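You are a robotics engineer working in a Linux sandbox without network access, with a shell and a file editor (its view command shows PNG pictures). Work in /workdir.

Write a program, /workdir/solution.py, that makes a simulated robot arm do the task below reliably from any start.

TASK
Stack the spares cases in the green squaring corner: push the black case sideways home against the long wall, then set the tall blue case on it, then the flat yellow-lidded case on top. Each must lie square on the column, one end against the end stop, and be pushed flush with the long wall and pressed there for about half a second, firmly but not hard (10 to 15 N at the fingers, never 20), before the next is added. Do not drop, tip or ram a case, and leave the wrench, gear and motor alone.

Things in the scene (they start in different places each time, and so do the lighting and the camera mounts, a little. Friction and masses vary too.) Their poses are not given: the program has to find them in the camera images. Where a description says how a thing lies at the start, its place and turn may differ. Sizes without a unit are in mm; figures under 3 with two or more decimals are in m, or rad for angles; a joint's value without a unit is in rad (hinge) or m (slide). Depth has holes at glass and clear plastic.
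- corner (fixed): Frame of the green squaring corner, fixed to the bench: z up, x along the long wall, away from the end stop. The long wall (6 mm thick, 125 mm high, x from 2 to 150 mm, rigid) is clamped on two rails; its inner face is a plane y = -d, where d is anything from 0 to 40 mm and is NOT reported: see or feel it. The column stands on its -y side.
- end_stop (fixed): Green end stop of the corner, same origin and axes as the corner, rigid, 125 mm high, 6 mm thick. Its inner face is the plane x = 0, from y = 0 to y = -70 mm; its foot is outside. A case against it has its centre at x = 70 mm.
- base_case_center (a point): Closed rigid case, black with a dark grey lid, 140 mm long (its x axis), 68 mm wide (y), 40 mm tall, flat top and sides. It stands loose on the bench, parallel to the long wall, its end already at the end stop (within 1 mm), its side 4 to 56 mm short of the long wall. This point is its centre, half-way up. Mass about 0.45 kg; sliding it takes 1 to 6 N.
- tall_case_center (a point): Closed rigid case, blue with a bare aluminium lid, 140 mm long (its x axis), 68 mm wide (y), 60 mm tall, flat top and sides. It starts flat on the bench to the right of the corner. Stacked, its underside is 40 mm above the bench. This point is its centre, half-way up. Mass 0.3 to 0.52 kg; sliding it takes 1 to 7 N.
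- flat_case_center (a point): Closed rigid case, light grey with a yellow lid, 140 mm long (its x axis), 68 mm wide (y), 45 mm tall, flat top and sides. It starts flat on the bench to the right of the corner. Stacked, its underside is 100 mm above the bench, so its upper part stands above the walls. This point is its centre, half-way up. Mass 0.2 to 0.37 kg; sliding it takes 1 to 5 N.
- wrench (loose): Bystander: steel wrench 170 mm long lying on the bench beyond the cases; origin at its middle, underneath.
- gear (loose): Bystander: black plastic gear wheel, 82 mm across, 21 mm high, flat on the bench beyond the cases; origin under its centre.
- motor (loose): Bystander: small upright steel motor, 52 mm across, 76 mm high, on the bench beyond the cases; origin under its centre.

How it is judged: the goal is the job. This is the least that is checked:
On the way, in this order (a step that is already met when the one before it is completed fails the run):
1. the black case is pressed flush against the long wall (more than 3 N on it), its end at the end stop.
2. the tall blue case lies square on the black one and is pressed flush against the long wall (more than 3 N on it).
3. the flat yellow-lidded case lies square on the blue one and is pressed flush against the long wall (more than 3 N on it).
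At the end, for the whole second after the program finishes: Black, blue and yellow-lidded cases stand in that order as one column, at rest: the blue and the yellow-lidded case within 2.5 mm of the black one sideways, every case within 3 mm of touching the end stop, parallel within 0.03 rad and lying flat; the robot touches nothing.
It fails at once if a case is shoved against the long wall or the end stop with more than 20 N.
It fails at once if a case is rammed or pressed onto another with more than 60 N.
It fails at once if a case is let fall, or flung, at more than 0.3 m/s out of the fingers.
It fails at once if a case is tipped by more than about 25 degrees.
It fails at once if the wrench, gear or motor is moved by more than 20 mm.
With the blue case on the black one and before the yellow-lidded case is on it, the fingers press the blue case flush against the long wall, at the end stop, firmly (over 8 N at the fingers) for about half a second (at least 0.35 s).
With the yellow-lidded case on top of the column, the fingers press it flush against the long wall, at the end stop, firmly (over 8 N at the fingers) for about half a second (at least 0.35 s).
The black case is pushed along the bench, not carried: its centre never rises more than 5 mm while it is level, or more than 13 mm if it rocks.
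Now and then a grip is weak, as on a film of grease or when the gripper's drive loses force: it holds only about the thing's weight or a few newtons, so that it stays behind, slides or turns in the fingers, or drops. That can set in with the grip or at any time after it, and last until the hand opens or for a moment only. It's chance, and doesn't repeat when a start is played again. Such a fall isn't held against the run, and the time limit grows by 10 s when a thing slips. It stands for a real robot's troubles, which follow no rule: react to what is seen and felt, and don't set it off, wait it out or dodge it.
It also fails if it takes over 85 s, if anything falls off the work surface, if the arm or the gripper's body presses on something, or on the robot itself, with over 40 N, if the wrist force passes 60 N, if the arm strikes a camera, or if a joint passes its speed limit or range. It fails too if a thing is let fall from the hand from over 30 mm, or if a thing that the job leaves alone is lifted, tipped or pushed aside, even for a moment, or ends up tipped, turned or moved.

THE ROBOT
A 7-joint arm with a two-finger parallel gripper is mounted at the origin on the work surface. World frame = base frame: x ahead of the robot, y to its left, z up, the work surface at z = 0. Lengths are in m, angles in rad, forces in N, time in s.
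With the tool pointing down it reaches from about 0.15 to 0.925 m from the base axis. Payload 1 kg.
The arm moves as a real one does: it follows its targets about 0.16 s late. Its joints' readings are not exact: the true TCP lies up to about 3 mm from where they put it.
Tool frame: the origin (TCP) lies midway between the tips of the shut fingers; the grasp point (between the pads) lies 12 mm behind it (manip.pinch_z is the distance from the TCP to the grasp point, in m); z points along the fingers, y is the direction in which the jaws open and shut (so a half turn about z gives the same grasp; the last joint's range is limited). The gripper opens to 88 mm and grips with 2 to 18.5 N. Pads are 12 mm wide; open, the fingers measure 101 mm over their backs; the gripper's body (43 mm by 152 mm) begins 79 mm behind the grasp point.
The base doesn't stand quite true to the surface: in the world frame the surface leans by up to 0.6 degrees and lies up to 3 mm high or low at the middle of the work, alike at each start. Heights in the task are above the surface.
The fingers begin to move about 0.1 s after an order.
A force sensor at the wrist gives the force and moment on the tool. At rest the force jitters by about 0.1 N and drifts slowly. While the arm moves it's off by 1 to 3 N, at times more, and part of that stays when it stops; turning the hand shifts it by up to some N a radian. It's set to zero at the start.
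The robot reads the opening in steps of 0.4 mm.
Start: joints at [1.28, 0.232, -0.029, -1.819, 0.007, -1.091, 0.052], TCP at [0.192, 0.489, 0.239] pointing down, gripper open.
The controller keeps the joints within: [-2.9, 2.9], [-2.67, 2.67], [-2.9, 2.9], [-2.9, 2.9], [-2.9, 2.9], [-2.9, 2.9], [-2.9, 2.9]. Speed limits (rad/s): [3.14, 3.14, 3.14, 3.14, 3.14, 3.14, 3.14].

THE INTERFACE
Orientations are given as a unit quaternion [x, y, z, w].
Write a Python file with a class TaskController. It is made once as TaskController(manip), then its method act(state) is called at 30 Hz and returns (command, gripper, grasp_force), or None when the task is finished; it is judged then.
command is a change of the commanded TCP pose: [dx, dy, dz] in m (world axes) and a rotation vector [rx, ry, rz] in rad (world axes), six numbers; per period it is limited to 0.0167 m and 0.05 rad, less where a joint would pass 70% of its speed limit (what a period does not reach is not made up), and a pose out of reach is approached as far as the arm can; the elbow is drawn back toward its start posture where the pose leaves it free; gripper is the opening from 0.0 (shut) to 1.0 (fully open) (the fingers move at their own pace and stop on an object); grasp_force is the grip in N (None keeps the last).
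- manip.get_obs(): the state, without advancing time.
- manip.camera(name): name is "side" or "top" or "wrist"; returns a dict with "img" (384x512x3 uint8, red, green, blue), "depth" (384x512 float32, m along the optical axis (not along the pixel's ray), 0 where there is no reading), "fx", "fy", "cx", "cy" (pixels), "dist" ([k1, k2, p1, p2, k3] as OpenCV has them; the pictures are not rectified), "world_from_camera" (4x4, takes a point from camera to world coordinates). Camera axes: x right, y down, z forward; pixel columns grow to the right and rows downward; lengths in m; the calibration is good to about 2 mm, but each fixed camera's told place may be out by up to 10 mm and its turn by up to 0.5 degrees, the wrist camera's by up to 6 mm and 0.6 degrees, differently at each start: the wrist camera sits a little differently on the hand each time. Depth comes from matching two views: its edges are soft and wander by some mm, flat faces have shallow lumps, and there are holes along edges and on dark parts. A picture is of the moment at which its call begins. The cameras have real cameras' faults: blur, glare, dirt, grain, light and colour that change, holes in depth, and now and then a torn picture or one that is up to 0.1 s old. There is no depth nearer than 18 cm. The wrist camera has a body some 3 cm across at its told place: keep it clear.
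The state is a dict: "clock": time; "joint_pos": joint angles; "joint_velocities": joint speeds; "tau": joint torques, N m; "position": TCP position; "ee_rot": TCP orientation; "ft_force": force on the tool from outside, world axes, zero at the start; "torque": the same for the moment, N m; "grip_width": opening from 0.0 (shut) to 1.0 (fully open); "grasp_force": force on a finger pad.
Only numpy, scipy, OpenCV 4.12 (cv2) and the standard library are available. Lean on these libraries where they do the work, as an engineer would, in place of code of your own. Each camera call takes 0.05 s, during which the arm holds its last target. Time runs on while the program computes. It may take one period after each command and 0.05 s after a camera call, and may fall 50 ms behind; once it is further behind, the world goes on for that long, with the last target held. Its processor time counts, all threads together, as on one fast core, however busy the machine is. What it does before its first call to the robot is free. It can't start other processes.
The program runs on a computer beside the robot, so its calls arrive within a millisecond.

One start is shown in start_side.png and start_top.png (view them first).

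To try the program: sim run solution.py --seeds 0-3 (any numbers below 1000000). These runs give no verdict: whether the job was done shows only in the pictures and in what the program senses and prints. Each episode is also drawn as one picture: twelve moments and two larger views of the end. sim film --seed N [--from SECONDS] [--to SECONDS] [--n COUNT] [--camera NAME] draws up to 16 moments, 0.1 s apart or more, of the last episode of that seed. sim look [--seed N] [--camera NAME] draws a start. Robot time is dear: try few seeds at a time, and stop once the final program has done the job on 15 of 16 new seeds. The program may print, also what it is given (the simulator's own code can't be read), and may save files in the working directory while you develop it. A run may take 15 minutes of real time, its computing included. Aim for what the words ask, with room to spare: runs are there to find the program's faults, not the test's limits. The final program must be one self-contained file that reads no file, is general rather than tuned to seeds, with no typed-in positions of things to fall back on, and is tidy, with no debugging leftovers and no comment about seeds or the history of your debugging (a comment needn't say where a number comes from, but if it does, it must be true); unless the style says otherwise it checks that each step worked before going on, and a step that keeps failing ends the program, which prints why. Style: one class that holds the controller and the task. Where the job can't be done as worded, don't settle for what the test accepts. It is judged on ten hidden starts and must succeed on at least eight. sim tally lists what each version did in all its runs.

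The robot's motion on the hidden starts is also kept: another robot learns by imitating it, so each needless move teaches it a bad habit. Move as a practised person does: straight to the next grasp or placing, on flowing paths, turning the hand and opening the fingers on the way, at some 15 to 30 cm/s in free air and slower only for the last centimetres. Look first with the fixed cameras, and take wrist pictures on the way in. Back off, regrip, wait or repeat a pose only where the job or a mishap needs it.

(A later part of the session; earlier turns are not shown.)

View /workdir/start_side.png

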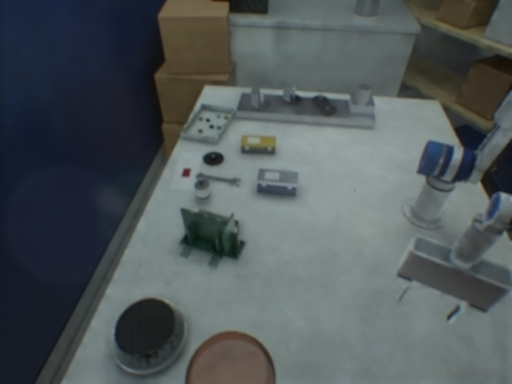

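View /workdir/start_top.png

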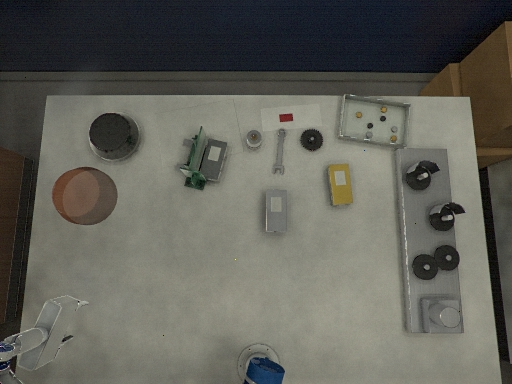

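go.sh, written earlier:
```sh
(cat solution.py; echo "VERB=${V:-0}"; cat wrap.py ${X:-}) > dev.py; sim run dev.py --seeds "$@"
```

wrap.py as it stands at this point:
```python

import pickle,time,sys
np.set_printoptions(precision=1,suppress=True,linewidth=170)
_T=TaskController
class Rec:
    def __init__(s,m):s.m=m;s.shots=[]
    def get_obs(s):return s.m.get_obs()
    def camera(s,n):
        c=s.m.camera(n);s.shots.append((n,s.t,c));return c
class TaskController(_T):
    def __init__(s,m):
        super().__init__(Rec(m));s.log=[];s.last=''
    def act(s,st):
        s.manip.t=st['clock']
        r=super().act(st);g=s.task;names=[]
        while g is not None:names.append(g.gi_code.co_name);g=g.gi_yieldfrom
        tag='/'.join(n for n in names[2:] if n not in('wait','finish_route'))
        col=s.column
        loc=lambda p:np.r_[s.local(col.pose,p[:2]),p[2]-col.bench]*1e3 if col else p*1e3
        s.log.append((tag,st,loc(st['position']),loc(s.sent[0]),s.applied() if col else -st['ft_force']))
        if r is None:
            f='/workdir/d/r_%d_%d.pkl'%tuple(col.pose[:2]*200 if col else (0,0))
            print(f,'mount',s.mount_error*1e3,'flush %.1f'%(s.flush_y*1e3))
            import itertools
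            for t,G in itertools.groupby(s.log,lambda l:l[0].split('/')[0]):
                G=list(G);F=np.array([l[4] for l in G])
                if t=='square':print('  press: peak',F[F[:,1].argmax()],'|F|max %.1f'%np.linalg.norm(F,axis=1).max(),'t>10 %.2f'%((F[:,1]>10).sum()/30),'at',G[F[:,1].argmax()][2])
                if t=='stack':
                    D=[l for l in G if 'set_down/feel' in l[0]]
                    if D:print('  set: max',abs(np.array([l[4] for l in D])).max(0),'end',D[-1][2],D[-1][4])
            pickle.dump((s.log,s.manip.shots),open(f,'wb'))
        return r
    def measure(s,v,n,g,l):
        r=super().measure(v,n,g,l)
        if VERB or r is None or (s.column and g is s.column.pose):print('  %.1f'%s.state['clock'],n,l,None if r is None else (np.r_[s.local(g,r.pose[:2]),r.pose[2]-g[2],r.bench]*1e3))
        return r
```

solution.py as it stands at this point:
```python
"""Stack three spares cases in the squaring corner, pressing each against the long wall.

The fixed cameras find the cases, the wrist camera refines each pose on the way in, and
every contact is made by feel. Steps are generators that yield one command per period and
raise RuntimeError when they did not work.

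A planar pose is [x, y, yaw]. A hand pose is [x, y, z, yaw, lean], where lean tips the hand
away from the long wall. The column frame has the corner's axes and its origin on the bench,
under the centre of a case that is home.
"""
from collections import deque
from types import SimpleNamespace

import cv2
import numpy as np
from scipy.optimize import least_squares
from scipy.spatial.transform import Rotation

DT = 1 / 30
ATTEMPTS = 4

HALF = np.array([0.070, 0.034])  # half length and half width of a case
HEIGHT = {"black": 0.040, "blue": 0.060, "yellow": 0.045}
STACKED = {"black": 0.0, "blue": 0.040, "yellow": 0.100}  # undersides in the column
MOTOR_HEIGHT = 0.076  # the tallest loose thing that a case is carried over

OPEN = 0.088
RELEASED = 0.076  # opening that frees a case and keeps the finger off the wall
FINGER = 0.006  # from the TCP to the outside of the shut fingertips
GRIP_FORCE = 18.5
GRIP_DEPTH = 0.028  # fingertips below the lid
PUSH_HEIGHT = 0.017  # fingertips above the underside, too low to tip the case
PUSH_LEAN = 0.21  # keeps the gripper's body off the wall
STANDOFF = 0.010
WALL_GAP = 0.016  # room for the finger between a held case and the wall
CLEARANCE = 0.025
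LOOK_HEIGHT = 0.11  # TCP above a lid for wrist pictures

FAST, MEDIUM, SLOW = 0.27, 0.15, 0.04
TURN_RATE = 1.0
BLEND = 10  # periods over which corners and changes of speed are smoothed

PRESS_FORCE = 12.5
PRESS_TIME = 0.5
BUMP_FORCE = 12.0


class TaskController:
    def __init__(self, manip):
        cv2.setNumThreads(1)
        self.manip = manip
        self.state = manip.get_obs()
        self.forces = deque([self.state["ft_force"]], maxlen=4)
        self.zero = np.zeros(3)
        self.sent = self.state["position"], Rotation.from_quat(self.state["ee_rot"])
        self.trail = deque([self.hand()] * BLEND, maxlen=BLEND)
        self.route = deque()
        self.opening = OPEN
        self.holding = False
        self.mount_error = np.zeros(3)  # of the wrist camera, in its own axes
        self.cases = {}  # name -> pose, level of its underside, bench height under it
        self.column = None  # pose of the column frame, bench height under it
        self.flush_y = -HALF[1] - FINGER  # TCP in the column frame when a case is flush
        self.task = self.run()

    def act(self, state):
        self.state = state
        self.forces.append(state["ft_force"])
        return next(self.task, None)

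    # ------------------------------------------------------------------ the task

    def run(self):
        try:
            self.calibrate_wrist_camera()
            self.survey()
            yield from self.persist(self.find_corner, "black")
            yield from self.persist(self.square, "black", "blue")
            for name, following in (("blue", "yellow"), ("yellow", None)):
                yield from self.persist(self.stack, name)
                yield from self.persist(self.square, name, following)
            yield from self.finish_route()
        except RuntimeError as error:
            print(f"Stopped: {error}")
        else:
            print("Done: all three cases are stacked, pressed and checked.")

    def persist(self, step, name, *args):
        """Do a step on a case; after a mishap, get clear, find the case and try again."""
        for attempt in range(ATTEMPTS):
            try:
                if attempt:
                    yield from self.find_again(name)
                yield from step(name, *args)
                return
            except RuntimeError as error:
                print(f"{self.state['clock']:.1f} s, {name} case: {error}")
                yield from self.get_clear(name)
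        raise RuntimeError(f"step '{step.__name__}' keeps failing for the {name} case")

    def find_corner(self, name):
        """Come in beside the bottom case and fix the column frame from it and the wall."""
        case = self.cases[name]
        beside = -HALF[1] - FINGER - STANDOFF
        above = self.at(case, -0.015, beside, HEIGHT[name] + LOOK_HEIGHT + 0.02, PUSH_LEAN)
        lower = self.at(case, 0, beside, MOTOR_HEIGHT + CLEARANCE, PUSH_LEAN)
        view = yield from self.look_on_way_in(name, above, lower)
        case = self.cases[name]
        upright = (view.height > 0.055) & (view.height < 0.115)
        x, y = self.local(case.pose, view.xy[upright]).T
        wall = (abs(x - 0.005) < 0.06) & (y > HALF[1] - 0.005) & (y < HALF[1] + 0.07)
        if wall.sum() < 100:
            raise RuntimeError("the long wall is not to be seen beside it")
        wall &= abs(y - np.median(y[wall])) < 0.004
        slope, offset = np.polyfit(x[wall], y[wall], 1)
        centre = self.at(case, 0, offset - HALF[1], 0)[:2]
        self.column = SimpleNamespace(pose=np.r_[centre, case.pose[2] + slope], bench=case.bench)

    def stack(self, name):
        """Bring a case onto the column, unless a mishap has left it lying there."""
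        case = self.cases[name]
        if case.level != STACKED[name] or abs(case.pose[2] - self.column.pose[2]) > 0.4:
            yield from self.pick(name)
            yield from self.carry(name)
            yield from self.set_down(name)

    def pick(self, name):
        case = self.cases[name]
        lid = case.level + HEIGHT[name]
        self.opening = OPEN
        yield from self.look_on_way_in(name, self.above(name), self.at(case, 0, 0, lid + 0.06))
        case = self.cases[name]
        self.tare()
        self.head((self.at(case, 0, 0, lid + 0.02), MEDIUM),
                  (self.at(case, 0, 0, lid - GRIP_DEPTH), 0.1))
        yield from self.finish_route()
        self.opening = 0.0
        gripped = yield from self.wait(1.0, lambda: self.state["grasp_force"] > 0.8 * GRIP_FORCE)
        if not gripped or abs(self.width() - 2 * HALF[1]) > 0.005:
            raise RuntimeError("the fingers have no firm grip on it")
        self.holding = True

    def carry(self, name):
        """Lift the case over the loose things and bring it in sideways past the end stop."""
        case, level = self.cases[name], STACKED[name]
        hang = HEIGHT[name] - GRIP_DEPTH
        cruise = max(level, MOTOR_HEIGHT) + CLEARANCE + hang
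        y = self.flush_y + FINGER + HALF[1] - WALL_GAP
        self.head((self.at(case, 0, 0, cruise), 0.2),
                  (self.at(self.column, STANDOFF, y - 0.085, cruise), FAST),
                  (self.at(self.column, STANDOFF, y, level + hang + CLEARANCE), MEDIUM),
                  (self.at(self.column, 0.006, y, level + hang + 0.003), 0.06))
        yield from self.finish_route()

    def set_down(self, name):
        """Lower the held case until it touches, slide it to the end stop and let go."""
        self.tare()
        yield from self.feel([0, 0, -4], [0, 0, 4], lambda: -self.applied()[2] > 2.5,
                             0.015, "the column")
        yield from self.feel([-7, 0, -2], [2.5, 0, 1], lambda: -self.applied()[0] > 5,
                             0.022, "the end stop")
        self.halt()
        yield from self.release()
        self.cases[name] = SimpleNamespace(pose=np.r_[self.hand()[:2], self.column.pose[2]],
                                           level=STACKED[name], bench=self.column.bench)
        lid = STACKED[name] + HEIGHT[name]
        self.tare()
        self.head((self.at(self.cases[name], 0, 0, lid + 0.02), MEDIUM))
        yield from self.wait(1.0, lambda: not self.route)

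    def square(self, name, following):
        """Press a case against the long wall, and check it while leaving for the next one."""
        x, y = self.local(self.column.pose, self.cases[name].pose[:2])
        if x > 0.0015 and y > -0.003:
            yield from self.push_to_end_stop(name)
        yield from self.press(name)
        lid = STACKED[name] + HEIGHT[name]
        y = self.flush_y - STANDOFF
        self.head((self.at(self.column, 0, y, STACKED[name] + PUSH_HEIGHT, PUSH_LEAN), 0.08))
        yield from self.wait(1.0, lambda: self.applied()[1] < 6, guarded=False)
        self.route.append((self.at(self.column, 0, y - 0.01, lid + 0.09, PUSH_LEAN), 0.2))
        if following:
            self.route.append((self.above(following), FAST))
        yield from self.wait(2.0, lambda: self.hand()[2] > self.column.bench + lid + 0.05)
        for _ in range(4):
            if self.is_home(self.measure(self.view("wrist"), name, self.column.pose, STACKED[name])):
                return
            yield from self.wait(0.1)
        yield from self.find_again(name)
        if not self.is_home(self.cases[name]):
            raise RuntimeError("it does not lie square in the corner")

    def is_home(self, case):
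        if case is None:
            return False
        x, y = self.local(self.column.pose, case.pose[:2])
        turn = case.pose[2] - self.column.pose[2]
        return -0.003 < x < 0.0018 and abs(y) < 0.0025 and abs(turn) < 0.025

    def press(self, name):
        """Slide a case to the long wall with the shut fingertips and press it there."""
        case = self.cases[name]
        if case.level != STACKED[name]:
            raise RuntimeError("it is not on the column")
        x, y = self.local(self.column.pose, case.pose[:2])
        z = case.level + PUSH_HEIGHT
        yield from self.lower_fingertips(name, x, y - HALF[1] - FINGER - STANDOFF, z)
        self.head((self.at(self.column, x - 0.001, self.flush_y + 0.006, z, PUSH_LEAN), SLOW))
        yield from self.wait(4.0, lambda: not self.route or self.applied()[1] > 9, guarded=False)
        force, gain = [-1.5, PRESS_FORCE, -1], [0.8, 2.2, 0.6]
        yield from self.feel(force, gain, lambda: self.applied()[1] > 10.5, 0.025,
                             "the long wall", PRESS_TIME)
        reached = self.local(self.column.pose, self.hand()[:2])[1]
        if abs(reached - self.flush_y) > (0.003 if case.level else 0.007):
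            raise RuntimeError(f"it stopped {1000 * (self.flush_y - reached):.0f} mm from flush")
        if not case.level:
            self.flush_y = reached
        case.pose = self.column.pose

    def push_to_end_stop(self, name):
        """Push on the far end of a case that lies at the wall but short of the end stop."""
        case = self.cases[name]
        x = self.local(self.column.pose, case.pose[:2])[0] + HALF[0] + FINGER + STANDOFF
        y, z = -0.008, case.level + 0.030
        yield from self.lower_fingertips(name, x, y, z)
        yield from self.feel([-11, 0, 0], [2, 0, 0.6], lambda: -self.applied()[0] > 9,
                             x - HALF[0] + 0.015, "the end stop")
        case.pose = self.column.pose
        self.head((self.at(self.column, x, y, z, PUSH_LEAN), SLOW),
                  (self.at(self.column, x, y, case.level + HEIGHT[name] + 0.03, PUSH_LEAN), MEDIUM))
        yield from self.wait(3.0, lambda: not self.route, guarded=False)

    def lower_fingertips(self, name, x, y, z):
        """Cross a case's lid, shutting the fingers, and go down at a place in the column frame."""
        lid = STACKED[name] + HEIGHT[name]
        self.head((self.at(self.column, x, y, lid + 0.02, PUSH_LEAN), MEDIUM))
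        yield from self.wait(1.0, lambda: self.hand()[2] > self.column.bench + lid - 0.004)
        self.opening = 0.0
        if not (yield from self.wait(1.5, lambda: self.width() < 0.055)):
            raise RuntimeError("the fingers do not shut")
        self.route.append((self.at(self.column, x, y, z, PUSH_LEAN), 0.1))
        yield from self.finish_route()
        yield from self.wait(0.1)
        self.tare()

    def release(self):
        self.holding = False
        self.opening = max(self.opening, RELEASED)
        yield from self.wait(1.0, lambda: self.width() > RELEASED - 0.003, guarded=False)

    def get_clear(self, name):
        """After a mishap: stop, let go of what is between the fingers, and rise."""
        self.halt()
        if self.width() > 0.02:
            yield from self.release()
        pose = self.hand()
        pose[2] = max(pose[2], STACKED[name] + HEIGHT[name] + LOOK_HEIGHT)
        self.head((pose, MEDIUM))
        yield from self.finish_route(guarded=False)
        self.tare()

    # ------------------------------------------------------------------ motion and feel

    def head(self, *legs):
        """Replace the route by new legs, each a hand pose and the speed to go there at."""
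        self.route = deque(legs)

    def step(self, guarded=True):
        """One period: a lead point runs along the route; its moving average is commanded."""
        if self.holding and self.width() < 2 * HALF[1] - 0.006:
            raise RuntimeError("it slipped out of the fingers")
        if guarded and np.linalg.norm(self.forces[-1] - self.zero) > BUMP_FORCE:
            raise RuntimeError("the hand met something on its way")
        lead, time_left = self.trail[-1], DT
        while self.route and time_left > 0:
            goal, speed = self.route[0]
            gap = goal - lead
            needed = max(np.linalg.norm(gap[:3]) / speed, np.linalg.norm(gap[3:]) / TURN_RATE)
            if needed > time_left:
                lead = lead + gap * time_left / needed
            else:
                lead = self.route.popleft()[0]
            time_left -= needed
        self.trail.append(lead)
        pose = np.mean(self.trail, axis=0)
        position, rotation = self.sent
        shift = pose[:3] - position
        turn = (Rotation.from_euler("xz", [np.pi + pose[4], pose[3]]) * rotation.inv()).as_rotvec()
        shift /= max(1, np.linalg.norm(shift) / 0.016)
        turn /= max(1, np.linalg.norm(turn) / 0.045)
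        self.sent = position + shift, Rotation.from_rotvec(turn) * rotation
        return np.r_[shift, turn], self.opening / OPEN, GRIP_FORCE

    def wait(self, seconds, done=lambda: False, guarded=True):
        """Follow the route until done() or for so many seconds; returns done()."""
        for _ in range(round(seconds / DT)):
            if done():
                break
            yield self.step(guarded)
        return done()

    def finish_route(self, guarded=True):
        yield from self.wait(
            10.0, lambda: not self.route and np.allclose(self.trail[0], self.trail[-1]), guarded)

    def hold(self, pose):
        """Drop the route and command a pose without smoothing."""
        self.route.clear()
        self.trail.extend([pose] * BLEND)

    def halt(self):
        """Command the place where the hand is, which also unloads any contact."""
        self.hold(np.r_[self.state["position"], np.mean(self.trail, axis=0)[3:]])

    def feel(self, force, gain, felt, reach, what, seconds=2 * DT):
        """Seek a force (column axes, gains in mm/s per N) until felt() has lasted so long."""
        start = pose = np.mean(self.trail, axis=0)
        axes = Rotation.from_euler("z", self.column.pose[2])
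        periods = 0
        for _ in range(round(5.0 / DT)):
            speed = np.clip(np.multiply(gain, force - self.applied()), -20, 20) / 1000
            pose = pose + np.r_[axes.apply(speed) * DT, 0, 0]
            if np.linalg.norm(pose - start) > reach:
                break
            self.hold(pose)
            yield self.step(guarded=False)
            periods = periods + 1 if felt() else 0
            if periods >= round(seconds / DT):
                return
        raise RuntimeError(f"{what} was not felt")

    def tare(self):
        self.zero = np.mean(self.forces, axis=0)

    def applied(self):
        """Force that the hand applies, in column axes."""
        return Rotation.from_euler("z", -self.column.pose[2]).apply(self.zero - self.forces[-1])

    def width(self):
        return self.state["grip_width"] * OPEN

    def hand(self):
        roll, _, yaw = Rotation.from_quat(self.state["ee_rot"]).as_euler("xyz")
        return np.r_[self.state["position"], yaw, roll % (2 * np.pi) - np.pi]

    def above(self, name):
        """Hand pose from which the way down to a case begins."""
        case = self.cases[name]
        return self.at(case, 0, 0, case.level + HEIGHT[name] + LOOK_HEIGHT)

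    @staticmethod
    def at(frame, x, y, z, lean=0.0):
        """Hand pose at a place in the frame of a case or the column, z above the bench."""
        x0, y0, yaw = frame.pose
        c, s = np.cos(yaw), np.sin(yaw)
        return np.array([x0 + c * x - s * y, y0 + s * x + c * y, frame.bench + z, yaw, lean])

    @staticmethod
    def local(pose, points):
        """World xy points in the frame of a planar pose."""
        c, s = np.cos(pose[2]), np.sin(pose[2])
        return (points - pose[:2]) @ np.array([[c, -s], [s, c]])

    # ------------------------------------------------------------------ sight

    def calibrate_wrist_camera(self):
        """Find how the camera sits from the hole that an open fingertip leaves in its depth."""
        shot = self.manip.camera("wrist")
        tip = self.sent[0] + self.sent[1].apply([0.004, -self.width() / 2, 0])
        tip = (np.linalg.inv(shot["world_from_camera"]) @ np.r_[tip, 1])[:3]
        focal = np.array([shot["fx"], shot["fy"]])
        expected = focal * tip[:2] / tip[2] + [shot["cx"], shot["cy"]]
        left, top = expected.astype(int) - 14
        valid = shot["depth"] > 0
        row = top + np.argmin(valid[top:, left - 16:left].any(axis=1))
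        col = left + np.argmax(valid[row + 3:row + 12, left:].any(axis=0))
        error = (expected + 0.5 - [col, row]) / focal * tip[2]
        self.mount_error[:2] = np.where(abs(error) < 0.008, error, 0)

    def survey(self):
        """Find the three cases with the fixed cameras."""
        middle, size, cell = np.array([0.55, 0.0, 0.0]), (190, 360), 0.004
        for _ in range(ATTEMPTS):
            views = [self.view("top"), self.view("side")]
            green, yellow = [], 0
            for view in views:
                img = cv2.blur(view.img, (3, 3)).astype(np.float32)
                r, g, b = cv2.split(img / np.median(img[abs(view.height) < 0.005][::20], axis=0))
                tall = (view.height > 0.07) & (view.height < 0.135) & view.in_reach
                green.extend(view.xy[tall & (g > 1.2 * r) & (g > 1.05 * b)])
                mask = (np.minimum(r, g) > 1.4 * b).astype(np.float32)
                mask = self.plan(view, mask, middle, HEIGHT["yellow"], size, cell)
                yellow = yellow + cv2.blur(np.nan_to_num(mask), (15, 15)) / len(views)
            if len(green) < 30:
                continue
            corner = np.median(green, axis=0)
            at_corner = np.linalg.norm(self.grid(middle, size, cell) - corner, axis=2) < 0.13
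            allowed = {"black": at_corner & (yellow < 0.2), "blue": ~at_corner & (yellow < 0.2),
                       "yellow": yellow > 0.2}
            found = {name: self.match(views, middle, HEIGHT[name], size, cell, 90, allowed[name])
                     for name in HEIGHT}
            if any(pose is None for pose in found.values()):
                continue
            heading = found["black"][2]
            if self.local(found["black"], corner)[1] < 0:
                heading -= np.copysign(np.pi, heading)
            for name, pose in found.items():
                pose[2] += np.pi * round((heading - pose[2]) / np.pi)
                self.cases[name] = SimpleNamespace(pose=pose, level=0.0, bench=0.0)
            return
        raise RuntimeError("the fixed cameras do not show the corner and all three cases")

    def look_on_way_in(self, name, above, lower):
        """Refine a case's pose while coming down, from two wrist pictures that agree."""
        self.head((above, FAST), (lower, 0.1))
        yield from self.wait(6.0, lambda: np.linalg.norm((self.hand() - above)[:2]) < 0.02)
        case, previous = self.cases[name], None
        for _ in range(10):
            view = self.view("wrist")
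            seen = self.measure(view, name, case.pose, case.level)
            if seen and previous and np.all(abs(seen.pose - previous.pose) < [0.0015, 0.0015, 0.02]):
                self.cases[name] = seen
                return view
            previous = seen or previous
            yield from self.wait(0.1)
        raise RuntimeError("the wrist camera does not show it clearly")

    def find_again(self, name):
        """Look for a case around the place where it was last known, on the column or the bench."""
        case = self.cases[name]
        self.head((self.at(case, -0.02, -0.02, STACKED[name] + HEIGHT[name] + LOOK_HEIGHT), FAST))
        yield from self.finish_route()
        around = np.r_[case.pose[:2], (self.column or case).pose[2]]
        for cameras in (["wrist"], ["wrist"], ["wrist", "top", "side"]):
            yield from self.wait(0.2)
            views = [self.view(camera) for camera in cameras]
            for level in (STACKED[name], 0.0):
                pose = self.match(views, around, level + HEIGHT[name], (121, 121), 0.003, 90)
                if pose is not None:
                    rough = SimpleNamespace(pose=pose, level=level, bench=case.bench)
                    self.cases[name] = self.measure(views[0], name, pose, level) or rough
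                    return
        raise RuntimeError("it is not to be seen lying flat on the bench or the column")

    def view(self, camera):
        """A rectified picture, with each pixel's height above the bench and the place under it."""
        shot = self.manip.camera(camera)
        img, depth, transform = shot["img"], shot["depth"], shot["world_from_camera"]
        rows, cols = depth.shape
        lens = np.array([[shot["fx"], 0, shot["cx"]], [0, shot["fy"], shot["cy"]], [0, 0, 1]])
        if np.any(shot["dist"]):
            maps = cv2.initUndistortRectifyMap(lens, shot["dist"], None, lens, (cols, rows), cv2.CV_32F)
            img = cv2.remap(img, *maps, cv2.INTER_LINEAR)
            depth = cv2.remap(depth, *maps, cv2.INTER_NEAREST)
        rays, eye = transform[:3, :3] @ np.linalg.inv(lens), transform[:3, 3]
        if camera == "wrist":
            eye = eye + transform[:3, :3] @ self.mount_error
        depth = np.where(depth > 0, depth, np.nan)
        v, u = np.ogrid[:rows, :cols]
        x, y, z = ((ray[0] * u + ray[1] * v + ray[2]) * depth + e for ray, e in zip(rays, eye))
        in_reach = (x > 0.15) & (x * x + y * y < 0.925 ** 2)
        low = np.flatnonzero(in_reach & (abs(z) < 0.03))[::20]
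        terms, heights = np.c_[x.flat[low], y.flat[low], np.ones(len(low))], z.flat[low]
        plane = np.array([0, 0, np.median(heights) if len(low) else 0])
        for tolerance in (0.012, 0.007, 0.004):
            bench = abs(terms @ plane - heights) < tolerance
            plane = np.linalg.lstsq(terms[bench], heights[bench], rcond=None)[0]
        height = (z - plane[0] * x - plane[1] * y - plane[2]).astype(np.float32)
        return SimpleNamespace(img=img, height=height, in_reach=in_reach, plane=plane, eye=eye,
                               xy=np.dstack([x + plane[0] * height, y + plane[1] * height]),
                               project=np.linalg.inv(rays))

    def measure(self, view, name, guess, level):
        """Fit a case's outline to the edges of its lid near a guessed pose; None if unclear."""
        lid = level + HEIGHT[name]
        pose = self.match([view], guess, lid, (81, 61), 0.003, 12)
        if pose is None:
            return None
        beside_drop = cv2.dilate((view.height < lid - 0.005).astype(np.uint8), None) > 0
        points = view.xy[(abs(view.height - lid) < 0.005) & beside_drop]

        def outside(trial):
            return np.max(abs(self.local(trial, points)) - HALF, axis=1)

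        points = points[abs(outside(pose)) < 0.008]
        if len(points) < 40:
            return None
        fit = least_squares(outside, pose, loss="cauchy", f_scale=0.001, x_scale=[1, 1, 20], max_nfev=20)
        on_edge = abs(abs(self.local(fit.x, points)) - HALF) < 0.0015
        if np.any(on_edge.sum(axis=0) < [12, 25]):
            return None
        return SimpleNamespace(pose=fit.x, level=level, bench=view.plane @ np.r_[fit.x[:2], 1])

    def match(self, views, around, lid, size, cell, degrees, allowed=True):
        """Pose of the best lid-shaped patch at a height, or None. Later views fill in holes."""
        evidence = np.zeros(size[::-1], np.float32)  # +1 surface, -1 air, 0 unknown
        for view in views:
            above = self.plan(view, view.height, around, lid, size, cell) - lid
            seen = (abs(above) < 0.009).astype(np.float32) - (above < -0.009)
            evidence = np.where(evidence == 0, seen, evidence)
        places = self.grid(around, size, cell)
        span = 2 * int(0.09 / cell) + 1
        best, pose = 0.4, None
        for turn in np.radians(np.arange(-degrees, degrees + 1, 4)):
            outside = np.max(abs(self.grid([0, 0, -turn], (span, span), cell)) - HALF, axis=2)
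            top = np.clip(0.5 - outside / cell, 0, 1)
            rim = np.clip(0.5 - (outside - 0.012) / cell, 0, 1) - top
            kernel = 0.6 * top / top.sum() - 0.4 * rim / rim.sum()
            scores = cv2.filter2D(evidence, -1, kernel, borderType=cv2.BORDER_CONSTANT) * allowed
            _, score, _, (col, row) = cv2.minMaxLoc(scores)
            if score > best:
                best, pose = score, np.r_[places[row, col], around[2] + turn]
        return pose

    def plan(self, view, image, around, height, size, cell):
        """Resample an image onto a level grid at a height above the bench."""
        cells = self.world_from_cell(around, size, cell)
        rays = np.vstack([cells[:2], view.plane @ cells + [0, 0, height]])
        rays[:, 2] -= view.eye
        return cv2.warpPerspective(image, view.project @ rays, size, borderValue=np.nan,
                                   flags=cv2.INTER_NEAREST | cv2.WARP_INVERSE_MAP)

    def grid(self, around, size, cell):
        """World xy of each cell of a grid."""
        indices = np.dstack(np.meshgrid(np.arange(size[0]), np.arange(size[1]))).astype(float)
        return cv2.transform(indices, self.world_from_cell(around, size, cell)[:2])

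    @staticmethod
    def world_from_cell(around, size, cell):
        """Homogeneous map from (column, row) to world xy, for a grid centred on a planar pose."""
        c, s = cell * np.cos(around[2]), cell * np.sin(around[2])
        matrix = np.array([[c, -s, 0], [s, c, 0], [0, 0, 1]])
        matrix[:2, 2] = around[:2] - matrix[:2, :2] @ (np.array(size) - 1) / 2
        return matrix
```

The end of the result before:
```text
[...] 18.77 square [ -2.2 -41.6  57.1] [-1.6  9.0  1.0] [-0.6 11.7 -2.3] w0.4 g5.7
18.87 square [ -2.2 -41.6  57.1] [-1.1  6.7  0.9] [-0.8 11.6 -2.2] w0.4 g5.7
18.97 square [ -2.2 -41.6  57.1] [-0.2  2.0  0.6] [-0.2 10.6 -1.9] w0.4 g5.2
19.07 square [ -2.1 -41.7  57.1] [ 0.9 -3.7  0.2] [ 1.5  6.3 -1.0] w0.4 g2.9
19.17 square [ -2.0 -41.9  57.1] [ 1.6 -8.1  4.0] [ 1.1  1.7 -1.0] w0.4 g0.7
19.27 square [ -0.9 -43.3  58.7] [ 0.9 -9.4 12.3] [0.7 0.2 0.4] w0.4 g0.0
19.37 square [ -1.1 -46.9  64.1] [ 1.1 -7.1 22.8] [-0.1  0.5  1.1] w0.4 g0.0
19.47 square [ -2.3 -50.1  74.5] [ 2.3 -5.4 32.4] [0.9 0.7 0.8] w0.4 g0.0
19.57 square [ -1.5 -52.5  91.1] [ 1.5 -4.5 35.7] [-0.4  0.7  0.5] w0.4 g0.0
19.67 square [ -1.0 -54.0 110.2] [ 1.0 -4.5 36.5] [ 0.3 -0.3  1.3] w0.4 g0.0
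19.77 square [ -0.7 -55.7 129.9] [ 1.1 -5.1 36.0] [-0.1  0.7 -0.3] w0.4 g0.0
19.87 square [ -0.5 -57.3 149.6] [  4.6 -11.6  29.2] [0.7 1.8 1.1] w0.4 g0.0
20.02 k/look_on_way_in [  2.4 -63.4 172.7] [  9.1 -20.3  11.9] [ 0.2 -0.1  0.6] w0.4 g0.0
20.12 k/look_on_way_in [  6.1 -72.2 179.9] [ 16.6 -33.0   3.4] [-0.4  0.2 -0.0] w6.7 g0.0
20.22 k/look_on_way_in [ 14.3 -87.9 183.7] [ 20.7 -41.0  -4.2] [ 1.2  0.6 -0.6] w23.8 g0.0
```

```bash
cd /workdir; python - <<'E'
s=open('solution.py').read()
s=s.replace('''                             0.015, "the column")
        yield from self.feel([-7, 0, -2], [2.5, 0, 1], lambda: -self.applied()[0] > 5,
                             0.022, "the end stop")
''','''                             0.015, "the column")
        self.halt()
        yield from self.feel([-7, 0, -1.5], [2.2, 0, 1], lambda: -self.applied()[0] > 5 and -self.applied()[2] < 3,
                             0.022, "the end stop")
''')
s=s.replace("[-1.5, PRESS_FORCE, -1], [0.8, 2.2, 0.6]","[-2, PRESS_FORCE, 0], [1.2, 2.2, 0.9]")
open('solution.py','w').write(s)
s=open('wrap.py').read()
s=s.replace("'at',G[F[:,1].argmax()][2])","'at',G[F[:,1].argmax()][2],G[F[:,1].argmax()][3]-G[F[:,1].argmax()][2])")
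s=s.replace("        col=s.column\n","""        col=s.column
        key=len(s.route) if 'carry' in tag else None
        if key!=s.last and key in(4,2):s.manip.camera('wrist');s.manip.shots[-1]=('held',)+s.manip.shots[-1][1:]
        s.last=key
""")
open('wrap.py','w').write(s)
E
bash go.sh 2-9
```

```text
seed 2: ran (34.97 s, 0.47 s of it while the program computed)
  peaks (forces smoothed over 0.04 s; joint_speed as a share of its limit): {'wrist_N': 12.3, 'joint_speed': 0.24}
  printed:
      8.3 black 0.0 [ 0.5  0.1 -1.3 -2.3]
      21.2 blue 0.04 [-0.6 -0.1  7.9 -2.3]
      33.4 yellow 0.1 [-0.6  0.1  2.5 -2.3]
    Done: all three cases are stacked, pressed and checked.
    /workdir/d/r_132_43.pkl mount [-2.1 -0.5  0. ] flush -40.6
      press: peak [-0.9 11.7 -0.2] |F|max 12.8 t>10 1.13 at [ -0.7 -40.6  17.4] [-3.8 11.6  2. ]
      set: max [5.1 0.7 5.8] end [ -0.1 -16.6  76.5] [-5.1 -0.1  1. ]
      press: peak [-1.1 11.7 -1.1] |F|max 11.8 t>10 0.80 at [ -2.4 -40.4  57.2] [-3.2 11.9  1.7]
      set: max [5.3 0.8 5.5] end [ -0.1 -16.7 118.5] [-5.3 -0.2  0.5]
      press: peak [-1.1 11.8 -0.9] |F|max 11.9 t>10 0.97 at [ -2.8 -40.1 117.2] [-2.5  9.5  1.6]
seed 3: ran (34.83 s, 0.42 s of it while the program computed)
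  peaks (forces smoothed over 0.04 s; joint_speed as a share of its limit): {'wrist_N': 11.74, 'joint_speed': 0.2}
  printed:
      7.9 black 0.0 [-0.1 -0.5 -4.5  2. ]
      20.2 blue 0.04 [ 0.6 -0.1 -4.7  2. ]
      33.3 yellow 0.1 [-0.1  0.4  0.4  2. ]
    Done: all three cases are stacked, pressed and checked.
    /workdir/d/r_129_44.pkl mount [0.1 1.8 0. ] flush -39.8
      press: peak [-1.  11.8  0.2] |F|max 11.8 t>10 0.93 at [ -1.1 -39.8  17.1] [-3.  13.  -0.4]
      set: max [5.2 1.1 5.6] end [  0.6 -16.1  73.7] [-5.2 -0.8  1.3]
      press: peak [-1.2 11.6  0.1] |F|max 11.6 t>10 0.87 at [ -2.  -39.7  57.3] [-1.7  7.6  1.1]
      set: max [5.1 0.7 5.4] end [  0.5 -16.1 118.6] [-5.1 -0.7  0.8]
      press: peak [-1.1 11.5  0.6] |F|max 11.6 t>10 0.80 at [ -2.1 -39.5 117.3] [-3.9 13.1  0.9]
seed 4: ran (32.75 s, 0.38 s of it while the program computed)
  peaks (forces smoothed over 0.04 s; joint_speed as a share of its limit): {'wrist_N': 12.55, 'joint_speed': 0.3}
  printed:
      6.9 black 0.0 [  0.6  -0.4 -11.9  -3.5]
      20.4 blue 0.04 [  1.8  -0.  -11.9  -3.4]
      31.2 yellow 0.1 [ -0.1   0.6 -11.   -3.4]
    Done: all three cases are stacked, pressed and checked.
    /workdir/d/r_121_36.pkl mount [-2.1  4.8  0. ] flush -43.2
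      press: peak [-1.3 11.2  0.4] |F|max 13.3 t>10 0.70 at [ -0.7 -43.2  17.6] [-3.  10.3  1.5]
      set: max [5.3 1.6 6.2] end [ -7.5 -18.7  75.3] [-5.3  0.8 -1.6]
      press: peak [-1.4 11.7 -1.4] |F|max 11.9 t>10 0.83 at [-10.3 -43.   57.2] [-1.8  9.5  1.6]
      set: max [5.6 0.8 6. ] end [  0.5 -19.2 120.4] [-5.6  0.8  1. ]
      press: peak [-0.9 11.6 -2.3] |F|max 11.9 t>10 0.77 at [ -2.4 -42.7 117.2] [-3.  10.   1.9]
seed 5: ran (35.57 s, 0.43 s of it while the program computed)
  peaks (forces smoothed over 0.04 s; joint_speed as a share of its limit): {'wrist_N': 12.07, 'joint_speed': 0.2}
  printed:
      8.5 black 0.0 [ 0.8  0.4 -5.2 -1.1]
      22.0 blue 0.04 [-0.4  0.4 -4.1 -1. ]
      34.0 yellow 0.1 [-0.9  0.6  2.7 -0.9]
    Done: all three cases are stacked, pressed and checked.
    /workdir/d/r_131_43.pkl mount [-2.1  7.8  0. ] flush -40.0
      press: peak [-1.5 11.7 -0.2] |F|max 12.4 t>10 1.00 at [ -0.2 -40.   17.7] [-3.3 11.5  2. ]
      set: max [5.1 0.9 5.8] end [ -1.1 -16.3  74. ] [-5.1 -0.7  0.9]
      press: peak [-1.3 11.6 -0.7] |F|max 11.7 t>10 0.90 at [ -3.8 -39.9  57.1] [-3.9 14.2  1.5]
      set: max [5.1 0.9 5.3] end [ -0.9 -15.6 118.5] [-5.1 -0.8  1.4]
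      press: peak [-1.3 11.5 -0.4] |F|max 11.6 t>10 0.83 at [ -3.6 -39.6 117.2] [-2.7  8.4  1.5]
seed 6: ran (33.16 s, 0.42 s of it while the program computed)
  peaks (forces smoothed over 0.04 s; joint_speed as a share of its limit): {'wrist_N': 11.71, 'joint_speed': 0.23}
  printed:
      7.8 black 0.0 [-0.7 -0.3  1.1  3.8]
      20.6 blue 0.04 [ 0.1  0.3 -2.7  3.8]
      31.6 yellow 0.1 [-0.1  0.5  2.3  3.9]
    Done: all three cases are stacked, pressed and checked.
    /workdir/d/r_119_36.pkl mount [-1.4  0.3  0. ] flush -39.0
      press: peak [-0.8 11.9  0.3] |F|max 11.9 t>10 0.80 at [ -1.1 -39.   17.4] [-2.9  9.3 -0.2]
      set: max [5.9 0.8 7.6] end [ -0.6 -15.2  74.5] [-5.9 -0.2  1.4]
      press: peak [-1.5 11.8 -1.6] |F|max 12.0 t>10 0.83 at [ -3.3 -38.8  57.2] [-2.1 10.7  1.2]
      set: max [5.9 0.5 6.4] end [ -0.2 -15.1 119.2] [-5.9 -0.5  1.4]
      press: peak [-0.9 11.8  0.4] |F|max 11.9 t>10 0.80 at [ -3.1 -38.6 117.2] [-2.9  9.6  1.1]
seed 7: ran (33.83 s, 0.4 s of it while the program computed)
  peaks (forces smoothed over 0.04 s; joint_speed as a share of its limit): {'wrist_N': 13.11, 'joint_speed': 0.28}
  printed:
      7.2 black 0.0 [ 0.5  0.1 -5.8  1.6]
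      19.2 blue 0.04 [  0.1   0.3 -10.7   1.8]
      32.3 yellow 0.1 [-0.4  0.5 -6.2  2. ]
    Done: all three cases are stacked, pressed and checked.
    /workdir/d/r_107_58.pkl mount [1.7 1.  0. ] flush -38.9
      press: peak [-1.5 11.9 -0.5] |F|max 13.4 t>10 1.00 at [ -0.8 -38.9  17.5] [-2.8 10.3  2.3]
      set: max [5.1 1.6 7.6] end [  1.2 -14.5  74.1] [-5.1  0.5  1.3]
      press: peak [-1.3 12.  -0.7] |F|max 12.1 t>10 0.90 at [ -1.  -38.7  57.2] [-1.7  7.9  1.3]
      set: max [5.1 0.6 7.9] end [  0.9 -15.3 119.6] [-5.1 -0.2  0.5]
      press: peak [-1.3 11.9 -0.7] |F|max 12.0 t>10 0.80 at [ -1.6 -38.4 117.3] [-2.6  9.7  1.3]
seed 8: ran (34.75 s, 0.38 s of it while the program computed)
  peaks (forces smoothed over 0.04 s; joint_speed as a share of its limit): {'wrist_N': 12.1, 'joint_speed': 0.24}
  printed:
      8.0 black 0.0 [-1.1  0.7  2.4  1.2]
      21.6 blue 0.04 [-0.3  0.7  2.5  1.5]
      33.2 yellow 0.1 [-1.1  0.5  9.2  1.6]
    Done: all three cases are stacked, pressed and checked.
    /workdir/d/r_111_50.pkl mount [1.7 1.  0. ] flush -38.4
      press: peak [-1.  11.8  0.6] |F|max 11.8 t>10 0.73 at [ -1.1 -38.4  17.3] [-2.1  9.3 -0.1]
      set: max [5.5 0.8 8. ] end [ -0.9 -14.5  74.9] [-5.5 -0.1  0.8]
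      press: peak [-1.1 12.   0.1] |F|max 12.0 t>10 0.83 at [ -3.8 -38.3  57.2] [-2.7 12.3  1.3]
      set: max [5.5 0.7 6.3] end [ -0.3 -14.4 119.6] [-5.5 -0.2  1.1]
      press: peak [-1.2 11.7  0.5] |F|max 11.8 t>10 0.80 at [ -3.5 -38.2 117. ] [-2.7 10.4  1. ]
seed 9: ran (34.75 s, 0.35 s of it while the program computed)
  peaks (forces smoothed over 0.04 s; joint_speed as a share of its limit): {'wrist_N': 11.54, 'joint_speed': 0.21}
  printed:
      8.2 black 0.0 [-0.9 -0.4 -5.6  0. ]
      21.1 blue 0.04 [-0.6 -0.1 -2.  -0.2]
      33.2 yellow 0.1 [-0.1 -0.1 -3.3 -0.4]
    Done: all three cases are stacked, pressed and checked.
    /workdir/d/r_119_50.pkl mount [-2.9  1.8  0. ] flush -40.3
      press: peak [-1.  12.   0.6] |F|max 12.0 t>10 0.80 at [ -1.3 -40.3  17.3] [-2.4 11.1 -0.3]
      set: max [5.6 0.8 6.8] end [  0.1 -16.6  74.2] [-5.6 -0.6  1.1]
      press: peak [-1.  11.5  0.4] |F|max 11.6 t>10 0.80 at [ -2.8 -40.2  57.1] [-2.7 11.5  1.2]
      set: max [5.4 0.7 7.3] end [ -0.5 -16.6 119.6] [-5.4  0.3  0.9]
      press: peak [-1.  11.6  0.6] |F|max 11.7 t>10 0.87 at [ -3.7 -40.1 117.1] [-3.1 11.9  0.9]
seed 2 drawn, picture: /workdir/pics/film_16_2.png
seed 3 drawn, picture: /workdir/pics/film_16_3.png
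seed 4 drawn, picture: /workdir/pics/film_16_4.png
seed 5 drawn, picture: /workdir/pics/film_16_5.png
seed 6 drawn, picture: /workdir/pics/film_16_6.png
seed 7 drawn, picture: /workdir/pics/film_16_7.png
seed 8 drawn, picture: /workdir/pics/film_16_8.png
seed 9 drawn, picture: /workdir/pics/film_16_9.png
8 run
```

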